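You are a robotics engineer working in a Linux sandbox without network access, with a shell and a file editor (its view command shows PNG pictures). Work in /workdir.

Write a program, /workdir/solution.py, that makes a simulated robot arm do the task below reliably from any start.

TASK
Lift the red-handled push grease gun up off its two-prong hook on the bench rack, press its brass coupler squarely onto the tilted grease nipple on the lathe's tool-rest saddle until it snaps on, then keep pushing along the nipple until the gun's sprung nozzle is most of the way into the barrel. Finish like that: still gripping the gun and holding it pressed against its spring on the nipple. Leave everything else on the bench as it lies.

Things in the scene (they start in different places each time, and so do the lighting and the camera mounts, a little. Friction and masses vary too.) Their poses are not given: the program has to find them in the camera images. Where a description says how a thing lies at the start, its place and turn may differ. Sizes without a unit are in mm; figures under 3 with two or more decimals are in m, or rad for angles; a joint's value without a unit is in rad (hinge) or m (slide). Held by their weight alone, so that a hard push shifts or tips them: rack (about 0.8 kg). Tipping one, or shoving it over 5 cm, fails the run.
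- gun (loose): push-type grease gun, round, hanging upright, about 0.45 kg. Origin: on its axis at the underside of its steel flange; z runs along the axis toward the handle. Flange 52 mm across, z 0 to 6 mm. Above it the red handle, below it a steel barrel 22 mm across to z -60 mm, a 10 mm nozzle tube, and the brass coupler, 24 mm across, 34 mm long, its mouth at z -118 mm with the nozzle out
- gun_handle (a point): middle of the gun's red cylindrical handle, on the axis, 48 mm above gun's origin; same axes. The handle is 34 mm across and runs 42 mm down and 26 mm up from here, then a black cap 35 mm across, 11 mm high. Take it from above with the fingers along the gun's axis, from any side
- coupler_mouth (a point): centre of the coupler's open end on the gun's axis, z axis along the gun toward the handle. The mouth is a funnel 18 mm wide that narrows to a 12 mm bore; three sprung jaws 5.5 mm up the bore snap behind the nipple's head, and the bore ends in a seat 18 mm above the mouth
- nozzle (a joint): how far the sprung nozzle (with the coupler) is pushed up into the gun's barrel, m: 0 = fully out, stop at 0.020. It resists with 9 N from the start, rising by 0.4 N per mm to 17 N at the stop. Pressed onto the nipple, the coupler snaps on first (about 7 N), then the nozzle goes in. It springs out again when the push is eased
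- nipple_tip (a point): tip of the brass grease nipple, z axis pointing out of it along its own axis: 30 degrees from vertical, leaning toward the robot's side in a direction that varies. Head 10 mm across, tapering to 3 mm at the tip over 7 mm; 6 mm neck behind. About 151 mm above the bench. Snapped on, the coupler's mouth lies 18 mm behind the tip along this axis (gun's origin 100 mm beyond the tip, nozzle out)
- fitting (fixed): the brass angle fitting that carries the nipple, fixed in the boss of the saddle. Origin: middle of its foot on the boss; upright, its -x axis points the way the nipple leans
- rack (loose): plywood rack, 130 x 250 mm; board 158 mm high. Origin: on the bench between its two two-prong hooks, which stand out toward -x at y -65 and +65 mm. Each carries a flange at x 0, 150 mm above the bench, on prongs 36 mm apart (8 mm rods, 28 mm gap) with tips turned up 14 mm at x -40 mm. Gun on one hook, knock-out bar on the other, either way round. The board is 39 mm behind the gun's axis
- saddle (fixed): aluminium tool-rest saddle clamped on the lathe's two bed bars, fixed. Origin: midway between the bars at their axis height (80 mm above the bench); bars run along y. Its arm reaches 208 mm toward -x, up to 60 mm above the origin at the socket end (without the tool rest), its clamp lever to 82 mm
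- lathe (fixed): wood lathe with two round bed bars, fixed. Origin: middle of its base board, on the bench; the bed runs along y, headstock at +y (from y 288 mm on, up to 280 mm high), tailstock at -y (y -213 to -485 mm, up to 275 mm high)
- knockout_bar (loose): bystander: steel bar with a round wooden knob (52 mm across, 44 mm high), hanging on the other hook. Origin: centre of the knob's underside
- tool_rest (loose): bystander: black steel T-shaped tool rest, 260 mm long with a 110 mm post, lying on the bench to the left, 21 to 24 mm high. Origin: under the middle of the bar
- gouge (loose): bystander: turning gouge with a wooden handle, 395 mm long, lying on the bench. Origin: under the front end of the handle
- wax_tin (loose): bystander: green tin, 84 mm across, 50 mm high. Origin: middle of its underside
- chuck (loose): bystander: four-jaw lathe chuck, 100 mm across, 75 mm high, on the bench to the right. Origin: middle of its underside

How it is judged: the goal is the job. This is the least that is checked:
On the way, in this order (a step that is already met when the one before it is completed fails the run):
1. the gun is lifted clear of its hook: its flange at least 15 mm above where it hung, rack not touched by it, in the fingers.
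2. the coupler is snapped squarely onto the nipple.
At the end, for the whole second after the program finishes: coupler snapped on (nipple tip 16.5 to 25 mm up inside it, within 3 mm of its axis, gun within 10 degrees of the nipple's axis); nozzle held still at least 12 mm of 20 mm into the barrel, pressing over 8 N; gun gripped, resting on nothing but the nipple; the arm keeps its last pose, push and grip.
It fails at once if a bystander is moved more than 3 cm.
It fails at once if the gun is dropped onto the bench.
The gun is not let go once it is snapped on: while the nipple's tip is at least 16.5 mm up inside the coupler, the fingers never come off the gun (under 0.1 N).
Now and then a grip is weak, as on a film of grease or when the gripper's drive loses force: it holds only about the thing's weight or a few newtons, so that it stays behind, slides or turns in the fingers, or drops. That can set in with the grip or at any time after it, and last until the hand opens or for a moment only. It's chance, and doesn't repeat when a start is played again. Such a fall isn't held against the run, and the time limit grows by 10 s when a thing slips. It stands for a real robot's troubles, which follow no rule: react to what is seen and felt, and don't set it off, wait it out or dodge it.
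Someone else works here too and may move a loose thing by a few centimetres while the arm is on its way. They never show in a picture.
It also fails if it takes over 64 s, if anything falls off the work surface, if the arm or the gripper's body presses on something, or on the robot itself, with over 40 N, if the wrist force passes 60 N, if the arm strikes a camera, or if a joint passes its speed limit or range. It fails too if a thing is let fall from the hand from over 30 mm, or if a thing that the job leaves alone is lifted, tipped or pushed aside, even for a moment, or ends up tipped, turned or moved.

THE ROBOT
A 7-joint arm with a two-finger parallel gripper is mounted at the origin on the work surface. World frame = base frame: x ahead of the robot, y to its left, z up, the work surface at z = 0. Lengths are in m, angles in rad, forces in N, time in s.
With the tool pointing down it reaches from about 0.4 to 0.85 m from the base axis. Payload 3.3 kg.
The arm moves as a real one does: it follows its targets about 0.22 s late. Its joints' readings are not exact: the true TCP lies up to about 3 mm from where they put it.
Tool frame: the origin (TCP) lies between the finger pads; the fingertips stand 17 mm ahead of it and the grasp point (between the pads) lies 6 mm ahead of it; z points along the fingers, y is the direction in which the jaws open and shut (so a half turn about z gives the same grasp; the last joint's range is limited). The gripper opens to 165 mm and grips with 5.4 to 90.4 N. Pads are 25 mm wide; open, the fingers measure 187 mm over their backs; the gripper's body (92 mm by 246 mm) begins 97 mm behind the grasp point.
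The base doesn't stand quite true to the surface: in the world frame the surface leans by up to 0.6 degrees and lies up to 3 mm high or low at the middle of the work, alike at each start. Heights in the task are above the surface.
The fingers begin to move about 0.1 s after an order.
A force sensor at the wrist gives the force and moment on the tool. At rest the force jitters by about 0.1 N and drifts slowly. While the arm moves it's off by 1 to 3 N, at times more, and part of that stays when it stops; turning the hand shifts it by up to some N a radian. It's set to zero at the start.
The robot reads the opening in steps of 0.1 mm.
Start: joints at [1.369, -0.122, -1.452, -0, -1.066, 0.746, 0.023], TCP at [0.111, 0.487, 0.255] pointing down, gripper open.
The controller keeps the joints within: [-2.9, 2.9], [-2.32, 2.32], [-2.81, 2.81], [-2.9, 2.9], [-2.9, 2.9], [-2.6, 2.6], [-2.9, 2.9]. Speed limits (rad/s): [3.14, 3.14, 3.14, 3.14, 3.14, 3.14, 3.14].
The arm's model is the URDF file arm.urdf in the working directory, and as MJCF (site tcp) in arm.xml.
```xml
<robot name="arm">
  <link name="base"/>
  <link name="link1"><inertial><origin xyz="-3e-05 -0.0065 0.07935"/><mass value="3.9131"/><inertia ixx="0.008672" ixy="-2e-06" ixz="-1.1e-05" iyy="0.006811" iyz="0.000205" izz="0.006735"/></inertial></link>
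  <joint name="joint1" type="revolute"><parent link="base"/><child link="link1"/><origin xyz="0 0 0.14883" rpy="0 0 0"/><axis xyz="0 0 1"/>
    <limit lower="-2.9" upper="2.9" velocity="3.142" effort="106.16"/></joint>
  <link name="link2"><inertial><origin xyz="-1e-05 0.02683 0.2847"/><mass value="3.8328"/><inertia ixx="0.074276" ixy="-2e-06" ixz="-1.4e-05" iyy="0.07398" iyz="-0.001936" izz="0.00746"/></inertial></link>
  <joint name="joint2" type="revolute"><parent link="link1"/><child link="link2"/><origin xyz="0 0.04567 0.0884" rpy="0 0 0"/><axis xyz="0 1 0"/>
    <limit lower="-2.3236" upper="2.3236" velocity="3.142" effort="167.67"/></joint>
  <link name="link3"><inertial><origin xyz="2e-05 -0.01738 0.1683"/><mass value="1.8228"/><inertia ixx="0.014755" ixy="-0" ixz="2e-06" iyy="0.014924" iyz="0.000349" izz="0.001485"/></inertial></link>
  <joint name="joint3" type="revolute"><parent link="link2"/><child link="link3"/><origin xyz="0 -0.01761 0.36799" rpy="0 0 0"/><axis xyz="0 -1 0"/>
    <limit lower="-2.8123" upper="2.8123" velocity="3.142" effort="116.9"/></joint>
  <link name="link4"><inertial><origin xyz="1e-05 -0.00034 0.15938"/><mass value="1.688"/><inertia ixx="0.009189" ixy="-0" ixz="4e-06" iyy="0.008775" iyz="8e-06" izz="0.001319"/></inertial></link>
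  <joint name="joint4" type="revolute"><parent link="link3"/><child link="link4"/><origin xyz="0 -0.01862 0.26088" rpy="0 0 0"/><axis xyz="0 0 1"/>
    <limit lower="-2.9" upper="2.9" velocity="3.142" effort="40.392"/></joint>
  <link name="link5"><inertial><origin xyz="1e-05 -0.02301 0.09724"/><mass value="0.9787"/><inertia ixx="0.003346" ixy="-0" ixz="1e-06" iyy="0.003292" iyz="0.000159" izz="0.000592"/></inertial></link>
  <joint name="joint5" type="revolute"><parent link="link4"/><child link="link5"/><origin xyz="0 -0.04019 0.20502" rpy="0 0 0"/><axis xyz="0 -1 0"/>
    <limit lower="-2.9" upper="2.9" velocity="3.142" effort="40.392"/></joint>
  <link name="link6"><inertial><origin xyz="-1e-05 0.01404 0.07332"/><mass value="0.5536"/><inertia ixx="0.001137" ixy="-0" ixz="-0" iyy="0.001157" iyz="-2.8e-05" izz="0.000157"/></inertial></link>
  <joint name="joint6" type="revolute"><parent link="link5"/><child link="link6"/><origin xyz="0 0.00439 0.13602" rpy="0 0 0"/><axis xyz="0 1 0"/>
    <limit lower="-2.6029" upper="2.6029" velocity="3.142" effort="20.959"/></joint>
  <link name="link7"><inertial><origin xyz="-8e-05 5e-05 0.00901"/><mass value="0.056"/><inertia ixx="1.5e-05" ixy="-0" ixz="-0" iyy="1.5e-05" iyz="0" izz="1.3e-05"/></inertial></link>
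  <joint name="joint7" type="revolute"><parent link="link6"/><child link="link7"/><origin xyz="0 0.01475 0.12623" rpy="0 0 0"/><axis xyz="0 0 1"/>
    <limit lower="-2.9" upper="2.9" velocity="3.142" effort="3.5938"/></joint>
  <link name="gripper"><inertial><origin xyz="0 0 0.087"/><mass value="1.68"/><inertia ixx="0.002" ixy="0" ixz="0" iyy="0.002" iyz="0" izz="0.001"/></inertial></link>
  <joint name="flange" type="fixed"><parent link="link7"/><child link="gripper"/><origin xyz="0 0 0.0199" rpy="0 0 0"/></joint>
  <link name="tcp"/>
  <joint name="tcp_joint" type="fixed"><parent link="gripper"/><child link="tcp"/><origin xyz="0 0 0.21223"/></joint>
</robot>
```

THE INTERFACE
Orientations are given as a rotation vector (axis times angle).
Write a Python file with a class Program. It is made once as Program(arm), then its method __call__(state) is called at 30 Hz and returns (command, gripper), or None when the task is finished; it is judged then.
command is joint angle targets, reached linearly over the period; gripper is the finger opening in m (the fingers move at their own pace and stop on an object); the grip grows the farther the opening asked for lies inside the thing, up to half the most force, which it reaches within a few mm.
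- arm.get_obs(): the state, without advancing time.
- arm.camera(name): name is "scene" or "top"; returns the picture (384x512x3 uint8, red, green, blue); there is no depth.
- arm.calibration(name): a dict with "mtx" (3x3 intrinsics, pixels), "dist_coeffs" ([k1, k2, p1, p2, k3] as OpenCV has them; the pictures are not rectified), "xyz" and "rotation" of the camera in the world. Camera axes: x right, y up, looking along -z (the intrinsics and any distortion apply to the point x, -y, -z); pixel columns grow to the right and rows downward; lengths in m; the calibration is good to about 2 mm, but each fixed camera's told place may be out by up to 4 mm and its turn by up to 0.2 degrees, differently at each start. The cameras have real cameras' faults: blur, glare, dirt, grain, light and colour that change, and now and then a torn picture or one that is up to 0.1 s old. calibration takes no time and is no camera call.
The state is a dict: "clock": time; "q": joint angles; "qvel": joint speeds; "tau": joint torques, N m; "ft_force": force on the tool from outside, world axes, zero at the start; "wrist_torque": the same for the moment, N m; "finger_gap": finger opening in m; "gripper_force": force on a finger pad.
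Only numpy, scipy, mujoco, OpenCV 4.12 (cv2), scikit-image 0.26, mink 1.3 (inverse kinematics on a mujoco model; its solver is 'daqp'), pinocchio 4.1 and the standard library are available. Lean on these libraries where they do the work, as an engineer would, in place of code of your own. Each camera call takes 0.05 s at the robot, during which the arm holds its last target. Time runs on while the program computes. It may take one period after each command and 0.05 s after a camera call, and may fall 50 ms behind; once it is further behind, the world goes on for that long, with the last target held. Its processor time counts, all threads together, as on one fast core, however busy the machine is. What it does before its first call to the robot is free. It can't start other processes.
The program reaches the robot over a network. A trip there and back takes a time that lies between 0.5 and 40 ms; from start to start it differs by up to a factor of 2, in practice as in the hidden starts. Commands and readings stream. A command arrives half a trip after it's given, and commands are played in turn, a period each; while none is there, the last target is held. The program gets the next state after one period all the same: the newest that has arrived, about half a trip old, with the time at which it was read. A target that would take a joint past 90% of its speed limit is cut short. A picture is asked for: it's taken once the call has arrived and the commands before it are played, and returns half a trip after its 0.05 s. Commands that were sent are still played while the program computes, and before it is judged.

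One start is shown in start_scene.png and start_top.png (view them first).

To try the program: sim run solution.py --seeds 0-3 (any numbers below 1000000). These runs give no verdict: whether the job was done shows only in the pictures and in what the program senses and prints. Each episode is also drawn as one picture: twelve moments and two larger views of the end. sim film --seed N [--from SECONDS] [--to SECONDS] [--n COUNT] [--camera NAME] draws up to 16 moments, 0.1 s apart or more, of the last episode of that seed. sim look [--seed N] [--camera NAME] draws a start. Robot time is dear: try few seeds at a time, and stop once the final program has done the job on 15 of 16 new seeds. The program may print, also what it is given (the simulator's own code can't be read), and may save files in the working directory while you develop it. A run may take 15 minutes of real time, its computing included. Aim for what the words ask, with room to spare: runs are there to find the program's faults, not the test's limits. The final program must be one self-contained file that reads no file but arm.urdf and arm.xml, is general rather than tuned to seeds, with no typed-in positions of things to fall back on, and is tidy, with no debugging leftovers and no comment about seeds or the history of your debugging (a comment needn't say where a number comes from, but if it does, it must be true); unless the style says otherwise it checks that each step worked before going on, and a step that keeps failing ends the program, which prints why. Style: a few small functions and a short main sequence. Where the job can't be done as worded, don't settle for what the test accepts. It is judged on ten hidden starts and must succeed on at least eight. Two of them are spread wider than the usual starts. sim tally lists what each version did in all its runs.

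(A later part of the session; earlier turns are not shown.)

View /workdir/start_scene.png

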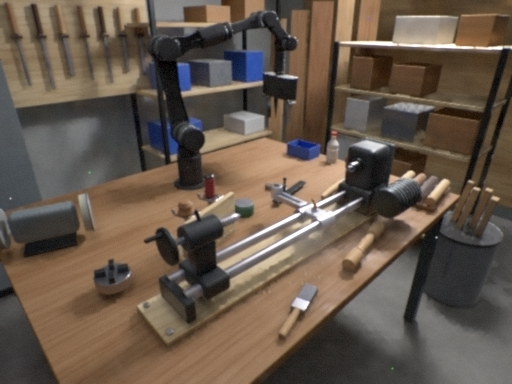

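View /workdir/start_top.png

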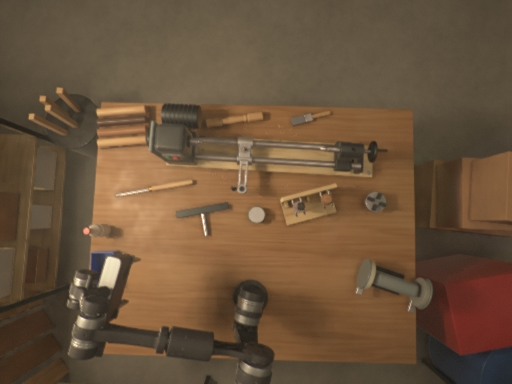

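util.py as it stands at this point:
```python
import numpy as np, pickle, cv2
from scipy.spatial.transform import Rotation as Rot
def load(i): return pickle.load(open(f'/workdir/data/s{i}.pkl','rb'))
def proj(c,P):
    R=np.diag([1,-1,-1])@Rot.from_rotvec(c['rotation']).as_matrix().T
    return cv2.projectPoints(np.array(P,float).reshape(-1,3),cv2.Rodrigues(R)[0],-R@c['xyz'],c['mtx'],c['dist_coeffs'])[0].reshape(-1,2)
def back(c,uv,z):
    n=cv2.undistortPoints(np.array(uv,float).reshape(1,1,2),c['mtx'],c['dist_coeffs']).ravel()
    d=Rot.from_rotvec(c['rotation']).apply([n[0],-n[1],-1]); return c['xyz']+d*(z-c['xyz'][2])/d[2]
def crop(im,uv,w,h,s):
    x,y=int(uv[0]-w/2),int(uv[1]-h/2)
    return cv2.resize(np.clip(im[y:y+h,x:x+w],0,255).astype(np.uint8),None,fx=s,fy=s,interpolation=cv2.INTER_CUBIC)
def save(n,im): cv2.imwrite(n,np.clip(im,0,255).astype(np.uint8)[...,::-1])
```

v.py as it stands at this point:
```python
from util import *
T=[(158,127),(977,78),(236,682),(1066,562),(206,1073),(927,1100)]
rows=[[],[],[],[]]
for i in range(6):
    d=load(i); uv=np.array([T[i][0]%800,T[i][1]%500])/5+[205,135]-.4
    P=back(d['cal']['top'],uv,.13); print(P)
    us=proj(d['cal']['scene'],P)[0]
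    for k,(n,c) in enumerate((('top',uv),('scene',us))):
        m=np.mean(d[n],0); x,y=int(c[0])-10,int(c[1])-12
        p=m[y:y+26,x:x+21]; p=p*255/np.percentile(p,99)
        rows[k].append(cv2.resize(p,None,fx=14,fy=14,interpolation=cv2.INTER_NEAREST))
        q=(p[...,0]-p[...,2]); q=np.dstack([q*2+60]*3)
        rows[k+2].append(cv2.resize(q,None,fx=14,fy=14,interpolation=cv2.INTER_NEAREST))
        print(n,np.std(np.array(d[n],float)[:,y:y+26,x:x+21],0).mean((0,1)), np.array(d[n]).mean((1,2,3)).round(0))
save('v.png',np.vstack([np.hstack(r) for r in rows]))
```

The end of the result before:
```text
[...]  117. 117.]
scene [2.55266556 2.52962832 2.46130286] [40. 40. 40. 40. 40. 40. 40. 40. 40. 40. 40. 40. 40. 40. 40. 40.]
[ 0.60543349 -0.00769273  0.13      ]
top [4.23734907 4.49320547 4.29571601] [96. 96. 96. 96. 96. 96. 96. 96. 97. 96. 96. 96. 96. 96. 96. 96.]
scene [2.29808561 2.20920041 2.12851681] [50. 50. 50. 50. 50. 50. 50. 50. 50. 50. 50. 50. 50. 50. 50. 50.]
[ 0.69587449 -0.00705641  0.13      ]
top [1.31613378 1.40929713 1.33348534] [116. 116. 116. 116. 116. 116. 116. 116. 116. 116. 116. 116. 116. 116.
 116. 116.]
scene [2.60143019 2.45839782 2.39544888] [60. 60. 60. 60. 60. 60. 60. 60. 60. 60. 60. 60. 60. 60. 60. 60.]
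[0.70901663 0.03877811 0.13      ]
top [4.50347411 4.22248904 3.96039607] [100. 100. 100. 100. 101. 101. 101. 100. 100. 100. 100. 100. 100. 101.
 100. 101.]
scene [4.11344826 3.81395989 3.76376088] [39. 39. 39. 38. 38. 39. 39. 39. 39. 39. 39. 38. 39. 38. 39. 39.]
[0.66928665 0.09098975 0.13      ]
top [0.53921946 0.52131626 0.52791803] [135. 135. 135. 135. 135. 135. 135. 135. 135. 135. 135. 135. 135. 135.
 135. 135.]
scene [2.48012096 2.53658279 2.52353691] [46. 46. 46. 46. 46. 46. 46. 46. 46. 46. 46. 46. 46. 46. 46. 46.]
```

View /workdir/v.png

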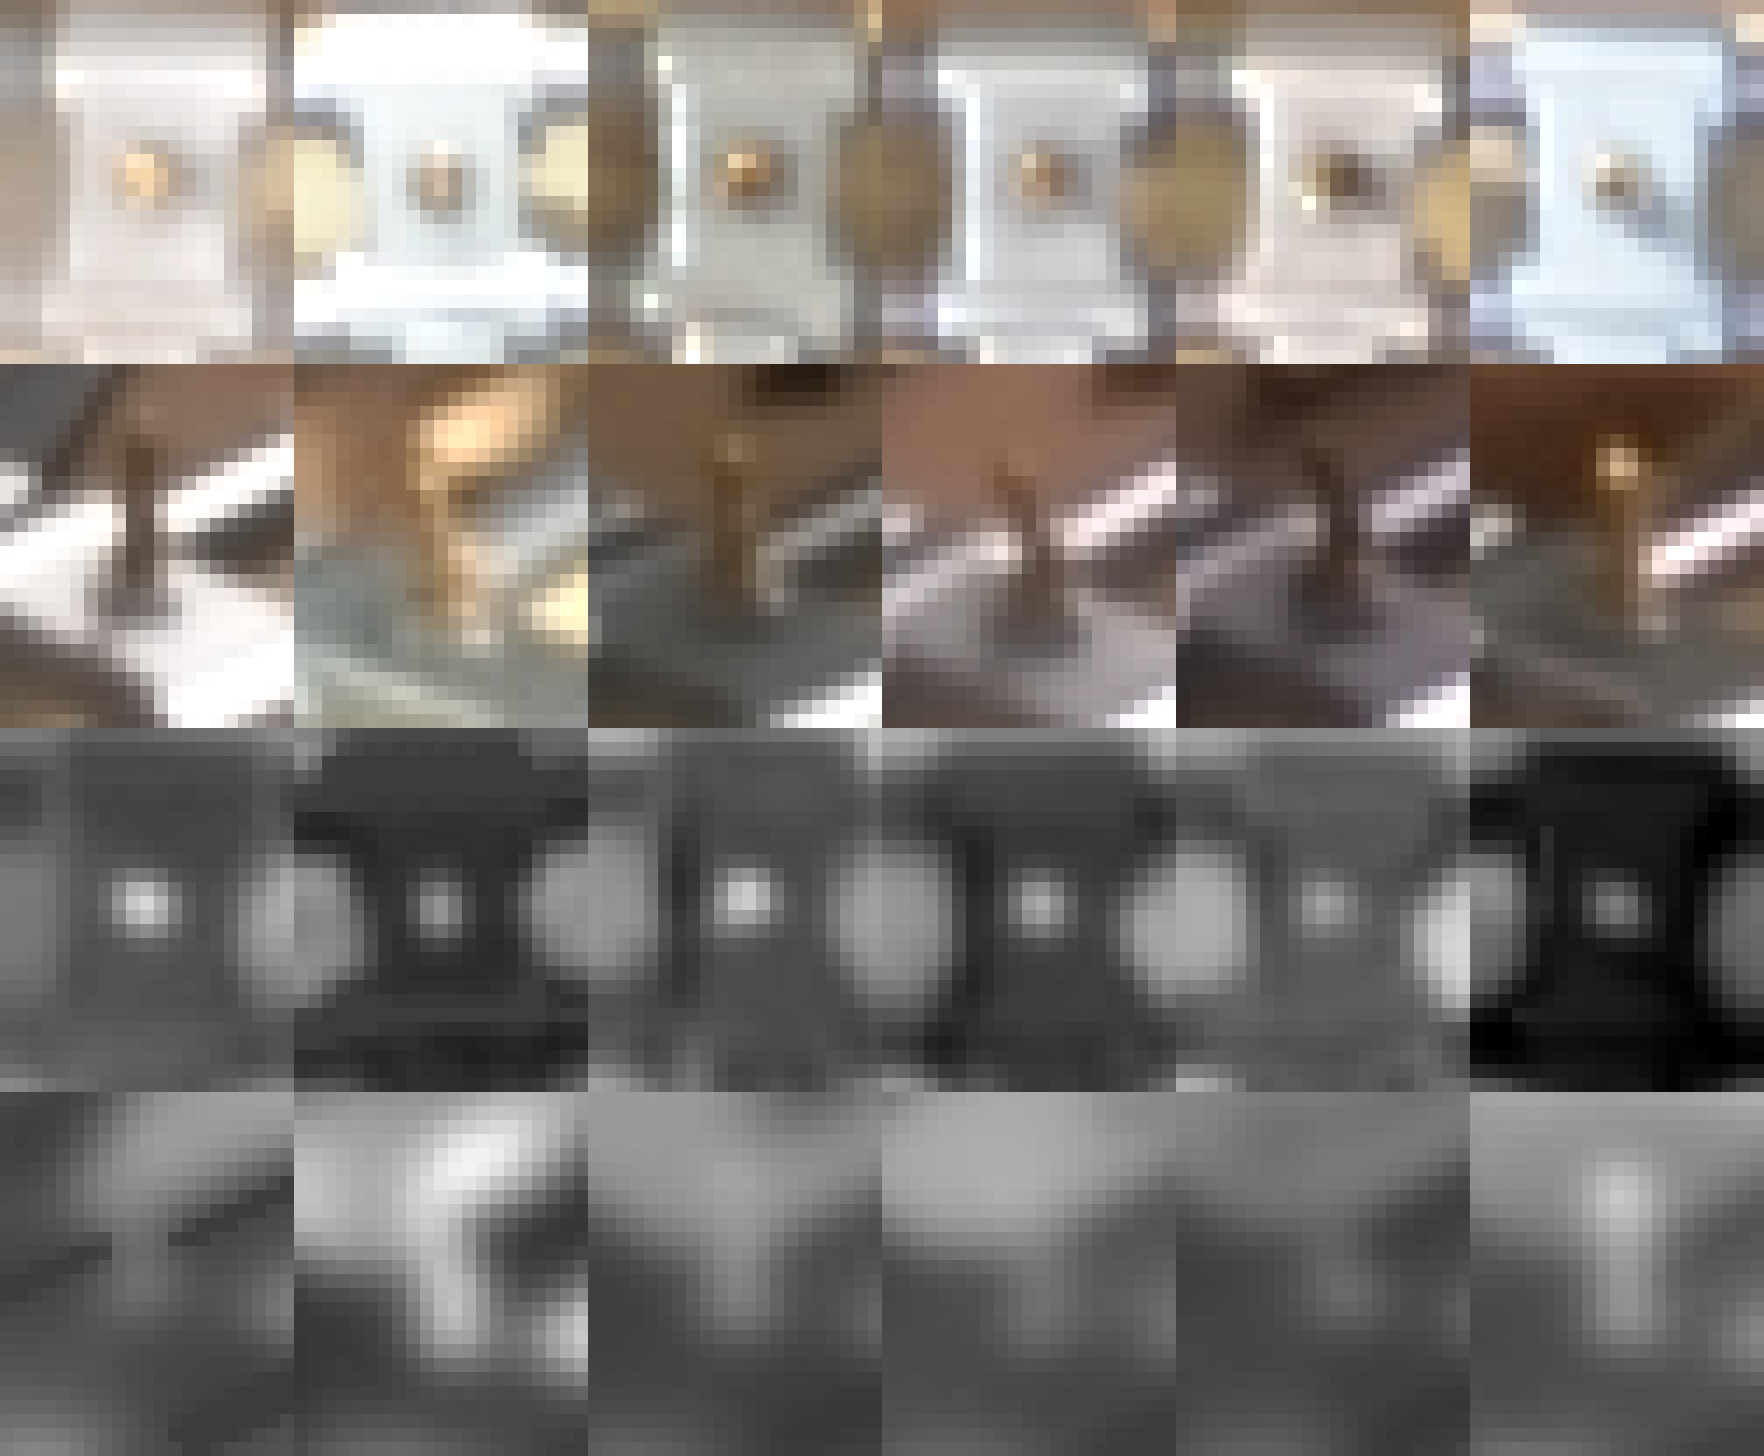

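```bash
cd /workdir; sim look --seed 3; sim look --seed 3 --camera top; sim film --seed 3 --n 1; ls -la pics; file pics/*
```

```text
picture: /workdir/pics/look_1.png
picture: /workdir/pics/look_2.png
picture: /workdir/pics/part_0_3.png
total 1036
drwxr-xr-x 2 agent agent   4096 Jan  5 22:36 .
drwxr-xr-x 4 agent agent   4096 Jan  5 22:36 ..
-rw-r--r-- 1 agent agent 294654 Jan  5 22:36 look_1.png
-rw-r--r-- 1 agent agent 263896 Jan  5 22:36 look_2.png
-rw-r--r-- 1 agent agent 488448 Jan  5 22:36 part_0_3.png
bash: file: command not found
```

View /workdir/pics/part_0_3.png

View /workdir/pics/look_2.png

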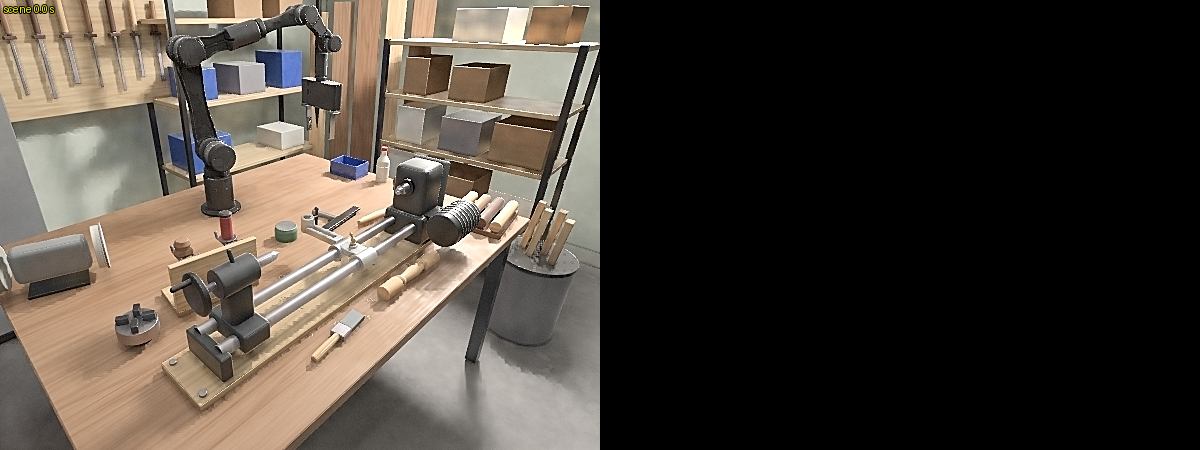

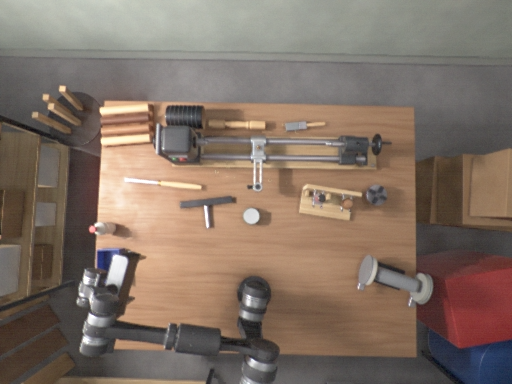

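```bash
cd /workdir; for s in 0 1 2 4 5; do sim film --seed $s --n 1; done; cat > v.py <<'E'
from util import *
import glob
T=[(158,127),(977,78),(236,682),(1066,562),(206,1073),(927,1100)]
r=[];r2=[]
for i in range(6):
    d=load(i); uv=np.array([T[i][0]%800,T[i][1]%500])/5+[205,135]-.4
    P=back(d['cal']['top'],uv,.13)
    us=proj(d['cal']['scene'],P)[0]*600/512
    im=cv2.imread(glob.glob(f'pics/part_*_{i}.png')[0])[...,::-1]
    r.append(crop(im,us,30,40,10))
    X,Y=np.meshgrid(P[0]+.1-np.arange(700)*.0005,P[1]+.075-np.arange(300)*.0005,indexing='ij')
    m=proj(d['cal']['top'],np.dstack([X,Y,X*0+.1])).reshape(700,300,2).astype('f4')
    r2.append(cv2.remap(np.mean(d['top'],0),m,None,cv2.INTER_CUBIC))
save('v.png',np.vstack([np.hstack(r),np.hstack(r2)]))
E
python v.py; mkdir -p looks; time (for s in $(seq 100 129); do for c in top scene; do f=$(sim look --seed $s --camera $c | cut -d' ' -f2); mv $f looks/${c}_$s.png; done; done)
```

View /workdir/v.png

```text
picture: /workdir/pics/part_1_0.png
picture: /workdir/pics/part_2_1.png
picture: /workdir/pics/part_3_2.png
picture: /workdir/pics/part_4_4.png
picture: /workdir/pics/part_5_5.png

real	1m40.782s
user	0m1.636s
sys	0m0.499s
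```

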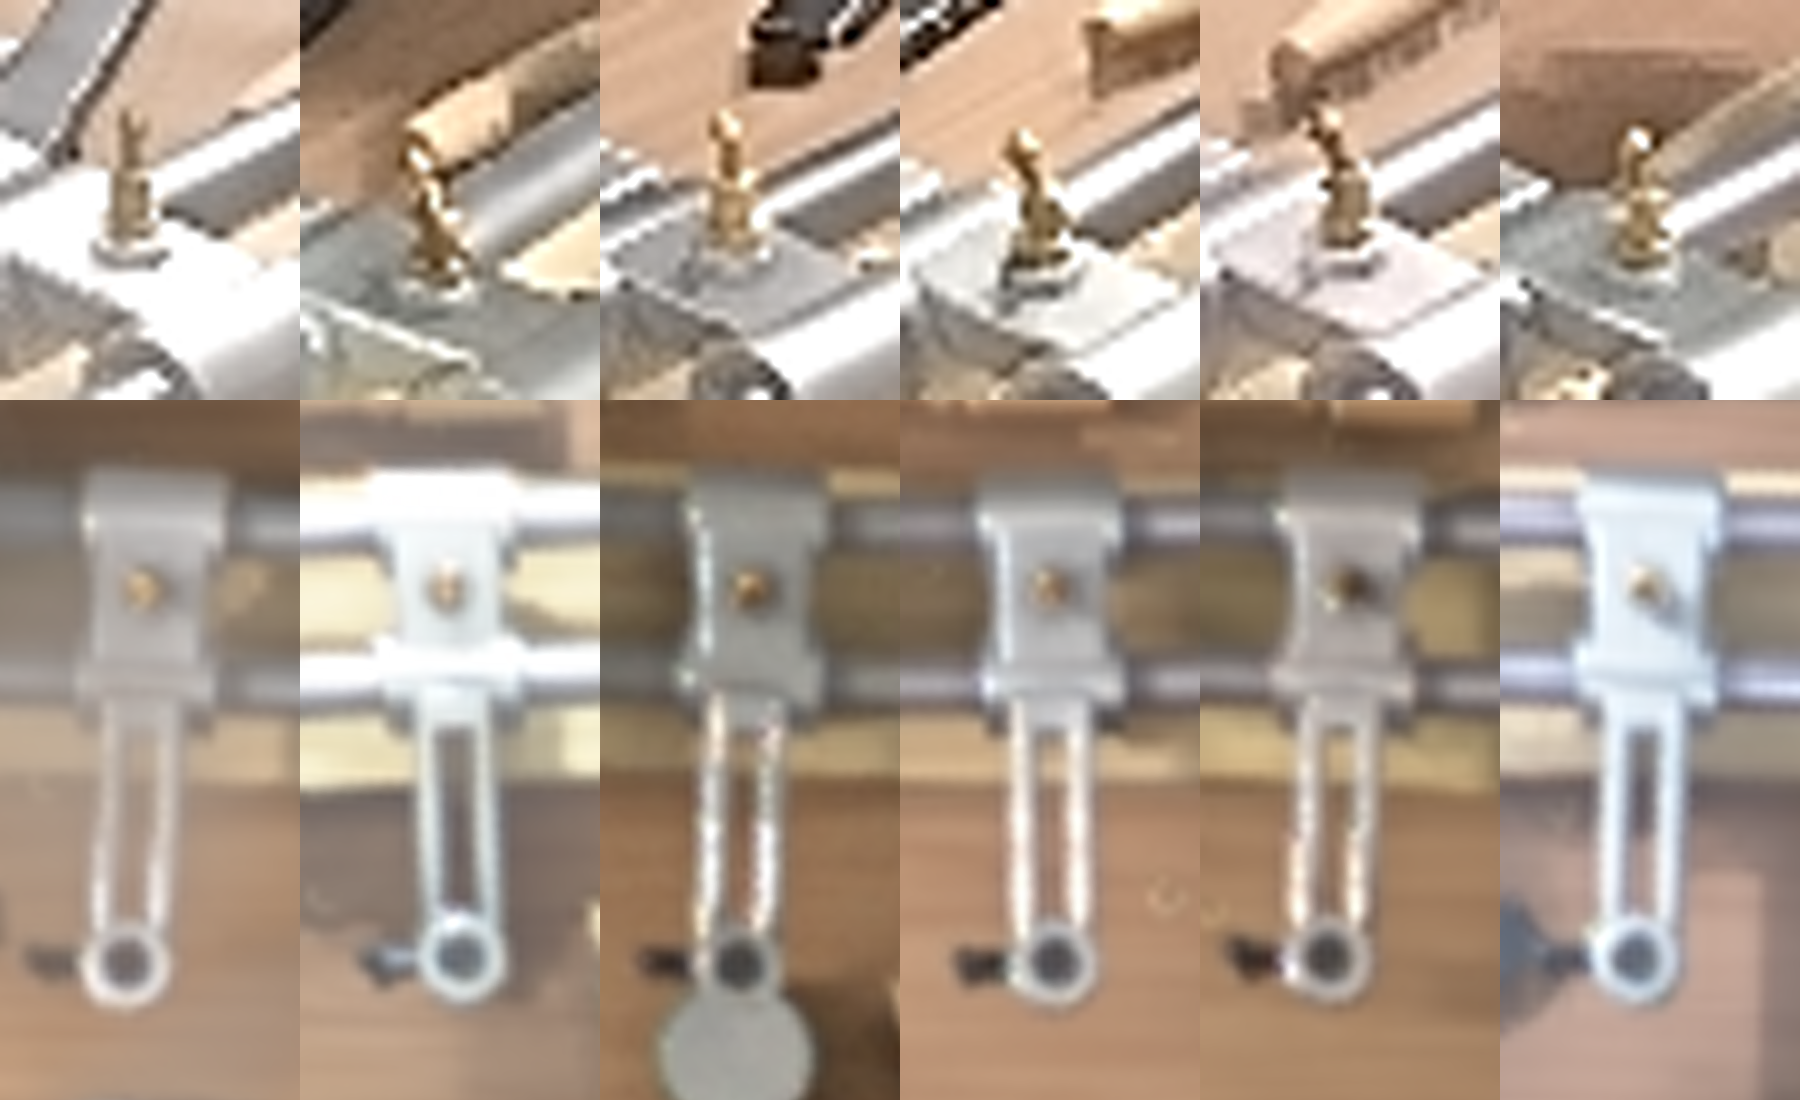

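```bash
cd /workdir; cat > vis.py <<'E'
import cv2
import numpy as np
from scipy import ndimage
from scipy.spatial.transform import Rotation, Slerp

MM = 1e-3
UP = np.array([0.0, 0.0, 1.0])
HOOK_Z = 150 * MM


class Failure(Exception):
    pass


def heading(angle):
    return np.array([np.cos(angle), np.sin(angle), 0.0])


class View:
    """A denoised picture from a fixed camera, with its geometry."""

    def __init__(self, arm, name, shots=5):
        cal = arm.calibration(name)
        self.lens = np.array(cal["mtx"]), np.array(cal["dist_coeffs"])
        self.eye = np.array(cal["xyz"])
        self.axes = Rotation.from_rotvec(cal["rotation"]).as_matrix() * [1, -1, -1]
        self.image = np.median([arm.camera(name) for _ in range(shots)], axis=0).astype(np.float32)

    def pixels(self, points):
        local = (np.reshape(points, (-1, 3)) - self.eye) @ self.axes
        return cv2.projectPoints(local, np.zeros(3), np.zeros(3), *self.lens)[0].reshape(-1, 2)

    def point(self, pixel, z):
        ray = self.axes @ [*cv2.undistortPoints(np.array([[pixel]], float), *self.lens).ravel(), 1]
        return self.eye + ray * (z - self.eye[2]) / ray[2]

    def plan(self, centre, half, step):
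        """Log colours on the level square round centre; rows run along x, columns along y."""
        n = round(half / step)
        corner = centre - [n * step, n * step, 0]
        to_camera = self.axes.T @ np.column_stack([[0, step, 0], [step, 0, 0], corner - self.eye])
        maps = cv2.initUndistortRectifyMap(*self.lens, np.linalg.inv(to_camera), np.eye(3), (2 * n + 1,) * 2, cv2.CV_32FC1)
        return cv2.remap(np.log(self.image + 8), *maps, cv2.INTER_CUBIC, borderMode=cv2.BORDER_REPLICATE)


def grid(half, step):
    n = round(half / step)
    return np.mgrid[-n:n + 1, -n:n + 1] * step


def peak(score, step):
    cell = np.unravel_index(score.argmax(), score.shape)
    return np.append((cell - (np.array(score.shape) - 1) / 2) * step, 0)


def find_dark_disc(top, guess, radius, search):
    red = top.plan(guess, search + radius + 4 * MM, MM)[..., 0]
    slope = np.dstack(np.gradient(ndimage.gaussian_filter(red, 1)))
    slope /= np.linalg.norm(slope, axis=2, keepdims=True) + 0.03
    x, y = grid(radius + 4 * MM, MM)
    r = np.hypot(x, y) + 1e-9
    ring = np.exp(-0.5 * ((r - radius) / (1.5 * MM)) ** 2)
    rim = np.dstack([x, y]) * (ring / ring.sum() / r)[..., None]
    score = cv2.matchTemplate(slope, rim.astype(np.float32), cv2.TM_CCORR)
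    return guess + peak(score, MM), score.max()


def saddle_outline(yaw, step):
    gx, gy = grid(220 * MM, step) / MM
    x, y = gx * np.cos(yaw) + gy * np.sin(yaw), abs(gy * np.cos(yaw) - gx * np.sin(yaw))
    bars = abs(abs(x) - 40) < np.where(y < 35, 22, 13)
    bridge = (abs(x) < 40) & (y < 28)
    arm = (x > -186) & (x < 0) & (y > 7) & (y < 20)
    socket = np.hypot(x + 186, y) < 22
    window = ((abs(x) < 80) & (y < 110)) | ((x < 0) & (x > -218) & (y < 45))
    return (bars | bridge | arm | socket).astype(np.float32), window.astype(np.float32)


def find_saddle(top):
    centre, step = np.array([0.6, 0, 0.095]), 4 * MM
    plan = top.plan(centre, 0.52, step)
    grey = plan[..., 2] - plan[..., 0]
    def match(yaw):
        metal, window = saddle_outline(yaw, step)
        score = cv2.matchTemplate(grey, metal, cv2.TM_CCOEFF_NORMED, mask=window)
        return score.max(), yaw, centre + peak(score, step)
    fit, yaw, origin = max(map(match, np.radians(np.arange(-24, 25, 3))), key=lambda m: m[0])
    socket, rim = find_dark_disc(top, origin - 186 * MM * heading(yaw) + 45 * MM * UP, 13 * MM, 14 * MM)
    return fit, yaw, origin, socket, rim


def find_red_handle(scene):
    r, g, b = np.moveaxis(cv2.GaussianBlur(scene.image, (0, 0), 0.7) + 4, 2, 0)
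    red = np.log(r / g) - 0.8 * np.maximum(np.log(g / b), -0.1)
    labels, count = ndimage.label(red > 0.5)
    out = []
    for i, box in enumerate(ndimage.find_objects(labels), 1):
        rows, cols = np.nonzero(labels[box] == i)
        if len(rows) < 30: continue
        p = scene.point([cols.mean() + box[1].start, rows.mean() + box[0].start], HOOK_Z + 40 * MM)
        if 0.3 < np.hypot(*p[:2]) < 0.9 and p[0]>0: out.append((len(rows), p, np.median(red[labels==i])))
    return sorted(out, key=lambda o: -o[0]), red
E
cat > tv.py <<'E'
from util import *; from vis import *; import time
np.set_printoptions(precision=1,suppress=True)
class A:
    def __init__(s,d): s.d=d; s.k=0
    def calibration(s,n): return s.d['cal'][n]
    def camera(s,n): s.k+=1; return s.d[n][s.k%len(s.d[n])]
D=[load(i) for i in range(6)]
for s in range(100,130): D.append({'cal':D[3]['cal'],**{n:[cv2.imread(f'looks/{n}_{s}.png')[...,::-1]] for n in('top','scene')}})
if __name__=='__main__':
  tiles=[]
  for i,d in enumerate(D):
    a=A(d); t=time.process_time(); top=View(a,'top'); sc=View(a,'scene')
    fit,yaw,o,so,rim=find_saddle(top); c,red=find_red_handle(sc)
    g=c[0][1].copy(); g[2]=.2295
    cap,s=find_dark_disc(top,g,.0175,.025 if i<6 else .09)
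    print(i,'fit %.2f yaw %.0f %.1f rim %.2f len %.1f'%(fit,np.degrees(yaw),np.degrees(np.arctan2(*(o-so)[1::-1])),rim,np.hypot(*(o-so)[:2])*1e3),o[:2]*1e3,[(k[0],round(float(k[2]),2)) for k in c],cap[:2]*1e3,(cap-g)[:2]*1e3,'%.2f t=%.2f'%(s,time.process_time()-t))
    def tile(v,p,h,st,r):
        im=np.ascontiguousarray(np.clip(np.exp(v.plan(p,h,st))-8,0,255).astype('u1')); cv2.circle(im,(im.shape[0]//2,)*2,round(r/st),(0,255,0),1); return im
    u=sc.pixels(c[0][1])[0]
    tiles.append(np.hstack([tile(top,o+[0,0,.02],.07,.001,.014),tile(top,cap,.07*.7,.0007,.0175),cv2.resize(crop(np.dstack([red*200]*3),u,60,60,1),(141,141))]))
  save('v.png',np.vstack([np.hstack(tiles[j:j+4]) for j in range(0,36,4)]))
E
python tv.py
```

View /workdir/v.png

```text
0 fit 0.79 yaw -3 -2.7 rim 0.64 len 187.9 [656.  60.] [(129, 0.65)] [ 431.6 -350.3] [11. -2.] 0.61 t=0.24
1 fit 0.83 yaw 3 3.0 rim 0.65 len 186.0 [704.  56.] [(123, 0.64)] [ 518.5 -213.6] [-13.  12.] 0.41 t=0.22
2 fit 0.80 yaw -3 -1.8 rim 0.68 len 186.8 [608.  -8.] [(136, 0.73)] [ 410.6 -283.8] [ 3. -2.] 0.57 t=0.25
3 fit 0.87 yaw 0 0.6 rim 0.68 len 185.0 [696.  -8.] [(155, 0.8)] [ 460.5 -285.3] [-9.  3.] 0.58 t=0.25
4 fit 0.87 yaw -3 -2.4 rim 0.68 len 185.9 [712.  40.] [(205, 0.85)] [ 489.4 -370.8] [-2. -1.] 0.59 t=0.21
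5 fit 0.83 yaw -3 -2.4 rim 0.66 len 184.9 [672.  88.] [(159, 0.86)] [ 471.5 -175.8] [-7.  7.] 0.51 t=0.23
6 fit 0.84 yaw 0 0.6 rim 0.70 len 187.0 [644.  96.] [(116, 0.71)] [ 466.9 -383. ] [-32.  57.] 0.51 t=0.24
7 fit 0.81 yaw 0 1.5 rim 0.68 len 188.1 [688. 140.] [(209, 0.86)] [ 453.7 -514.6] [-10.   8.] 0.52 t=0.22
8 fit 0.85 yaw 0 0.6 rim 0.66 len 182.0 [684. 108.] [(233, 1.0), (162, 0.58)] [ 450.9 -178. ] [-39.  72.] 0.63 t=0.23
9 fit 0.83 yaw 3 3.9 rim 0.68 len 187.2 [560. -32.] [(162, 0.82)] [ 357.2 -286.9] [-29.  55.] 0.58 t=0.23
10 fit 0.83 yaw -3 -0.8 rim 0.71 len 185.8 [664. 168.] [(229, 0.83), (61, 0.62), (44, 0.6)] [ 393.9 -187.4] [ 4. 33.] 0.71 t=0.22
11 fit 0.84 yaw 0 1.2 rim 0.67 len 187.0 [656.  88.] [(131, 0.76)] [ 397.7 -184.1] [-61.  41.] 0.66 t=0.21
12 fit 0.87 yaw 3 3.7 rim 0.69 len 183.1 [648.  32.] [(145, 0.76)] [ 426.3 -273.5] [-15.  27.] 0.60 t=0.20
13 fit 0.86 yaw 3 3.7 rim 0.68 len 182.1 [672.  52.] [(210, 0.89)] [ 472.8 -442.8] [-14.  61.] 0.55 t=0.22
14 fit 0.85 yaw 0 -0.6 rim 0.71 len 186.0 [668. -32.] [(169, 0.75)] [ 462.5 -311.4] [-50.  21.] 0.59 t=0.21
15 fit 0.85 yaw 0 0.9 rim 0.67 len 184.0 [656. 104.] [(177, 0.87)] [ 427.4 -286.3] [-33.  44.] 0.57 t=0.20
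16 fit 0.85 yaw 0 1.2 rim 0.67 len 187.0 [556.  84.] [(106, 0.66)] [ 358.5 -285.3] [-55.  27.] 0.60 t=0.21
17 fit 0.88 yaw 3 3.0 rim 0.68 len 186.0 [660. -16.] [(224, 0.93), (35, 0.61)] [ 369.5 -281. ] [-35.  36.] 0.53 t=0.23
18 fit 0.86 yaw -3 -2.1 rim 0.69 len 186.9 [652. 132.] [(151, 0.84)] [ 446.3 -243.3] [10. 19.] 0.65 t=0.21
19 fit 0.81 yaw 3 3.1 rim 0.69 len 182.0 [612. 124.] [(190, 0.89), (47, 0.58)] [ 372.8 -180.9] [-65.  28.] 0.64 t=0.21
20 fit 0.83 yaw 0 0.9 rim 0.67 len 190.0 [708.  40.] [(189, 0.87)] [ 488.4 -330.9] [-36.  41.] 0.53 t=0.22
21 fit 0.79 yaw 3 3.9 rim 0.64 len 187.2 [672.  68.] [(150, 0.68)] [ 500.9 -308.5] [-35.  52.] 0.52 t=0.24
22 fit 0.58 yaw 3 3.3 rim 0.42 len 189.1 [596. 140.] [(174, 0.86)] [ 414.6 -277.7] [ 0. 18.] 0.38 t=0.23
23 fit 0.85 yaw 0 1.2 rim 0.69 len 186.0 [680.   8.] [(156, 0.74)] [ 423.8 -376.3] [-46.  30.] 0.58 t=0.20
24 fit 0.82 yaw 0 1.8 rim 0.61 len 186.1 [676.  60.] [(154, 0.73)] [ 369.1 -390. ] [ 30. -11.] 0.57 t=0.20
Traceback (most recent call last):
  File "/workdir/tv.py", line 14, in <module>
    g=c[0][1].copy(); g[2]=.2295
      ~^^^
IndexError: list index out of range
```

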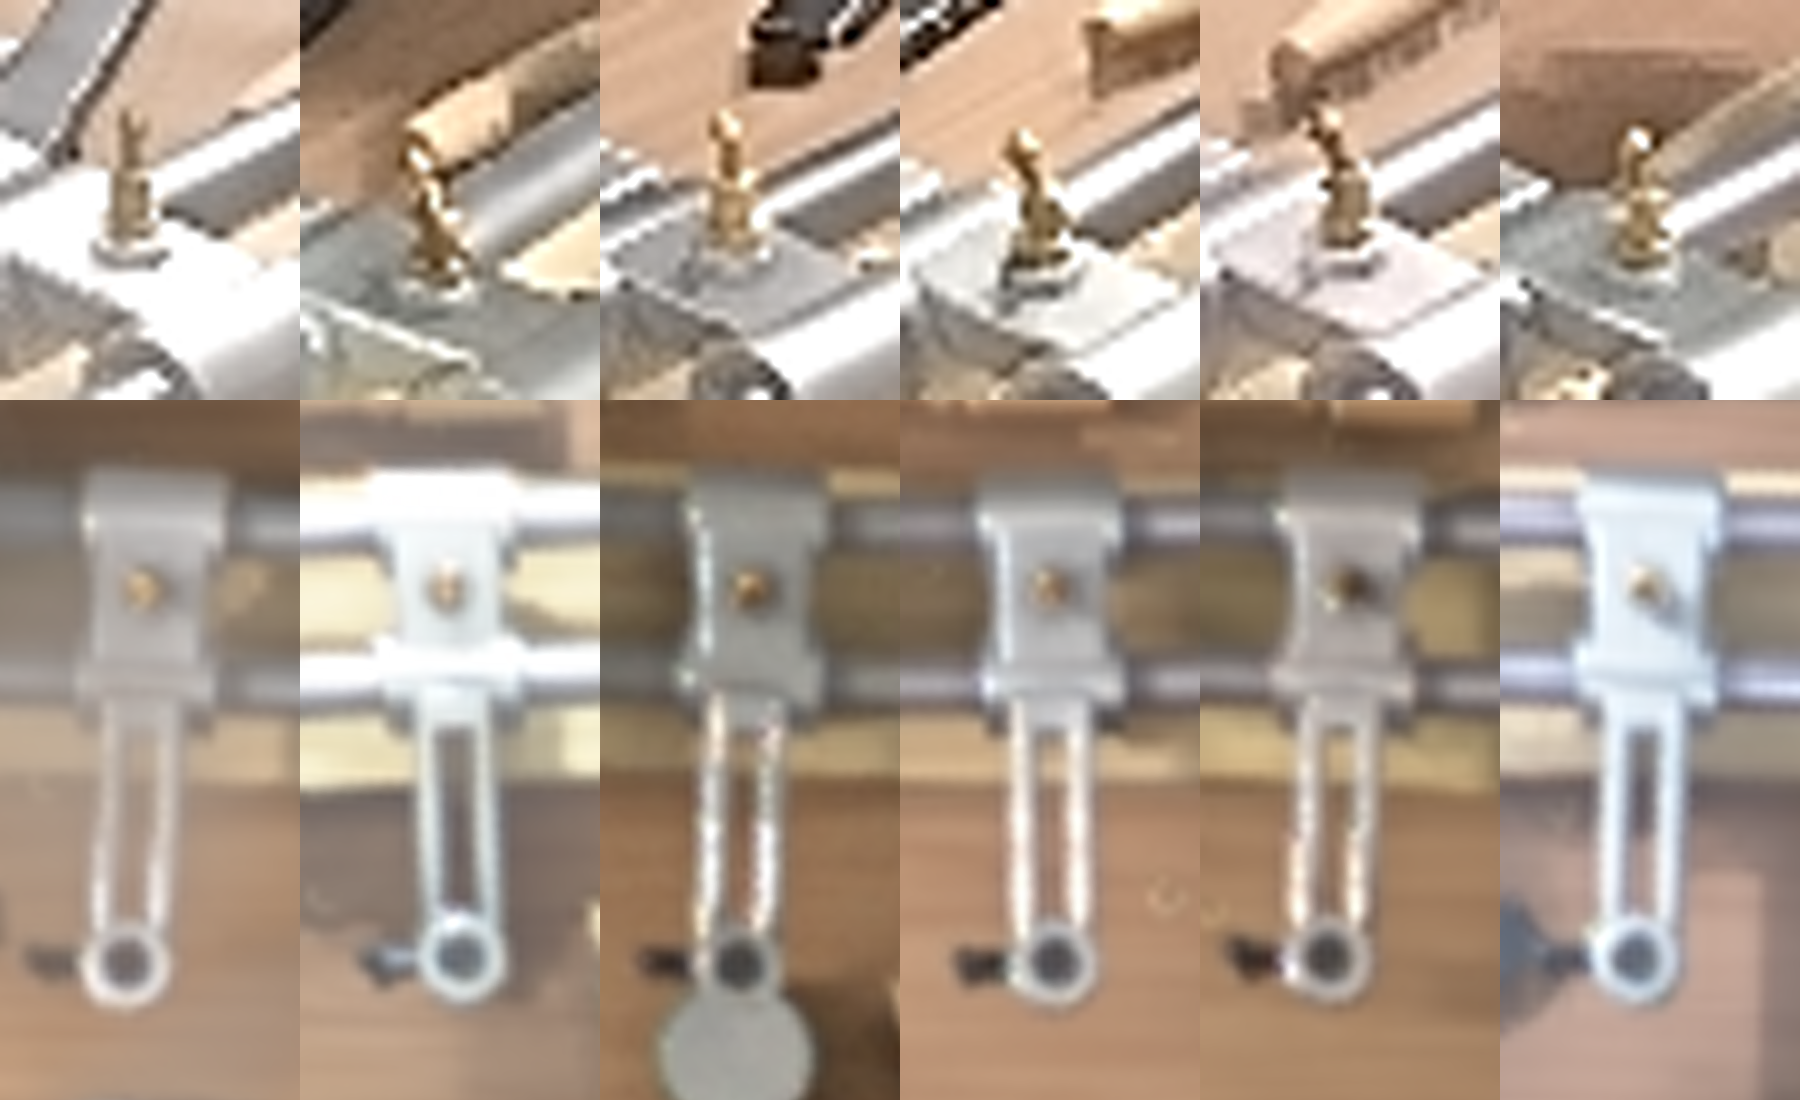

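```bash
cd /workdir; python -c "
import cv2,numpy as np
im=np.vstack([np.hstack([cv2.imread(f'looks/{n}_{s}.png')[90:290,110:400] for n in('top','scene')]) for s in (116,119)])
cv2.imwrite('v.png',cv2.resize(im,None,fx=2.5,fy=2.5,interpolation=cv2.INTER_CUBIC))"
```

View /workdir/v.png

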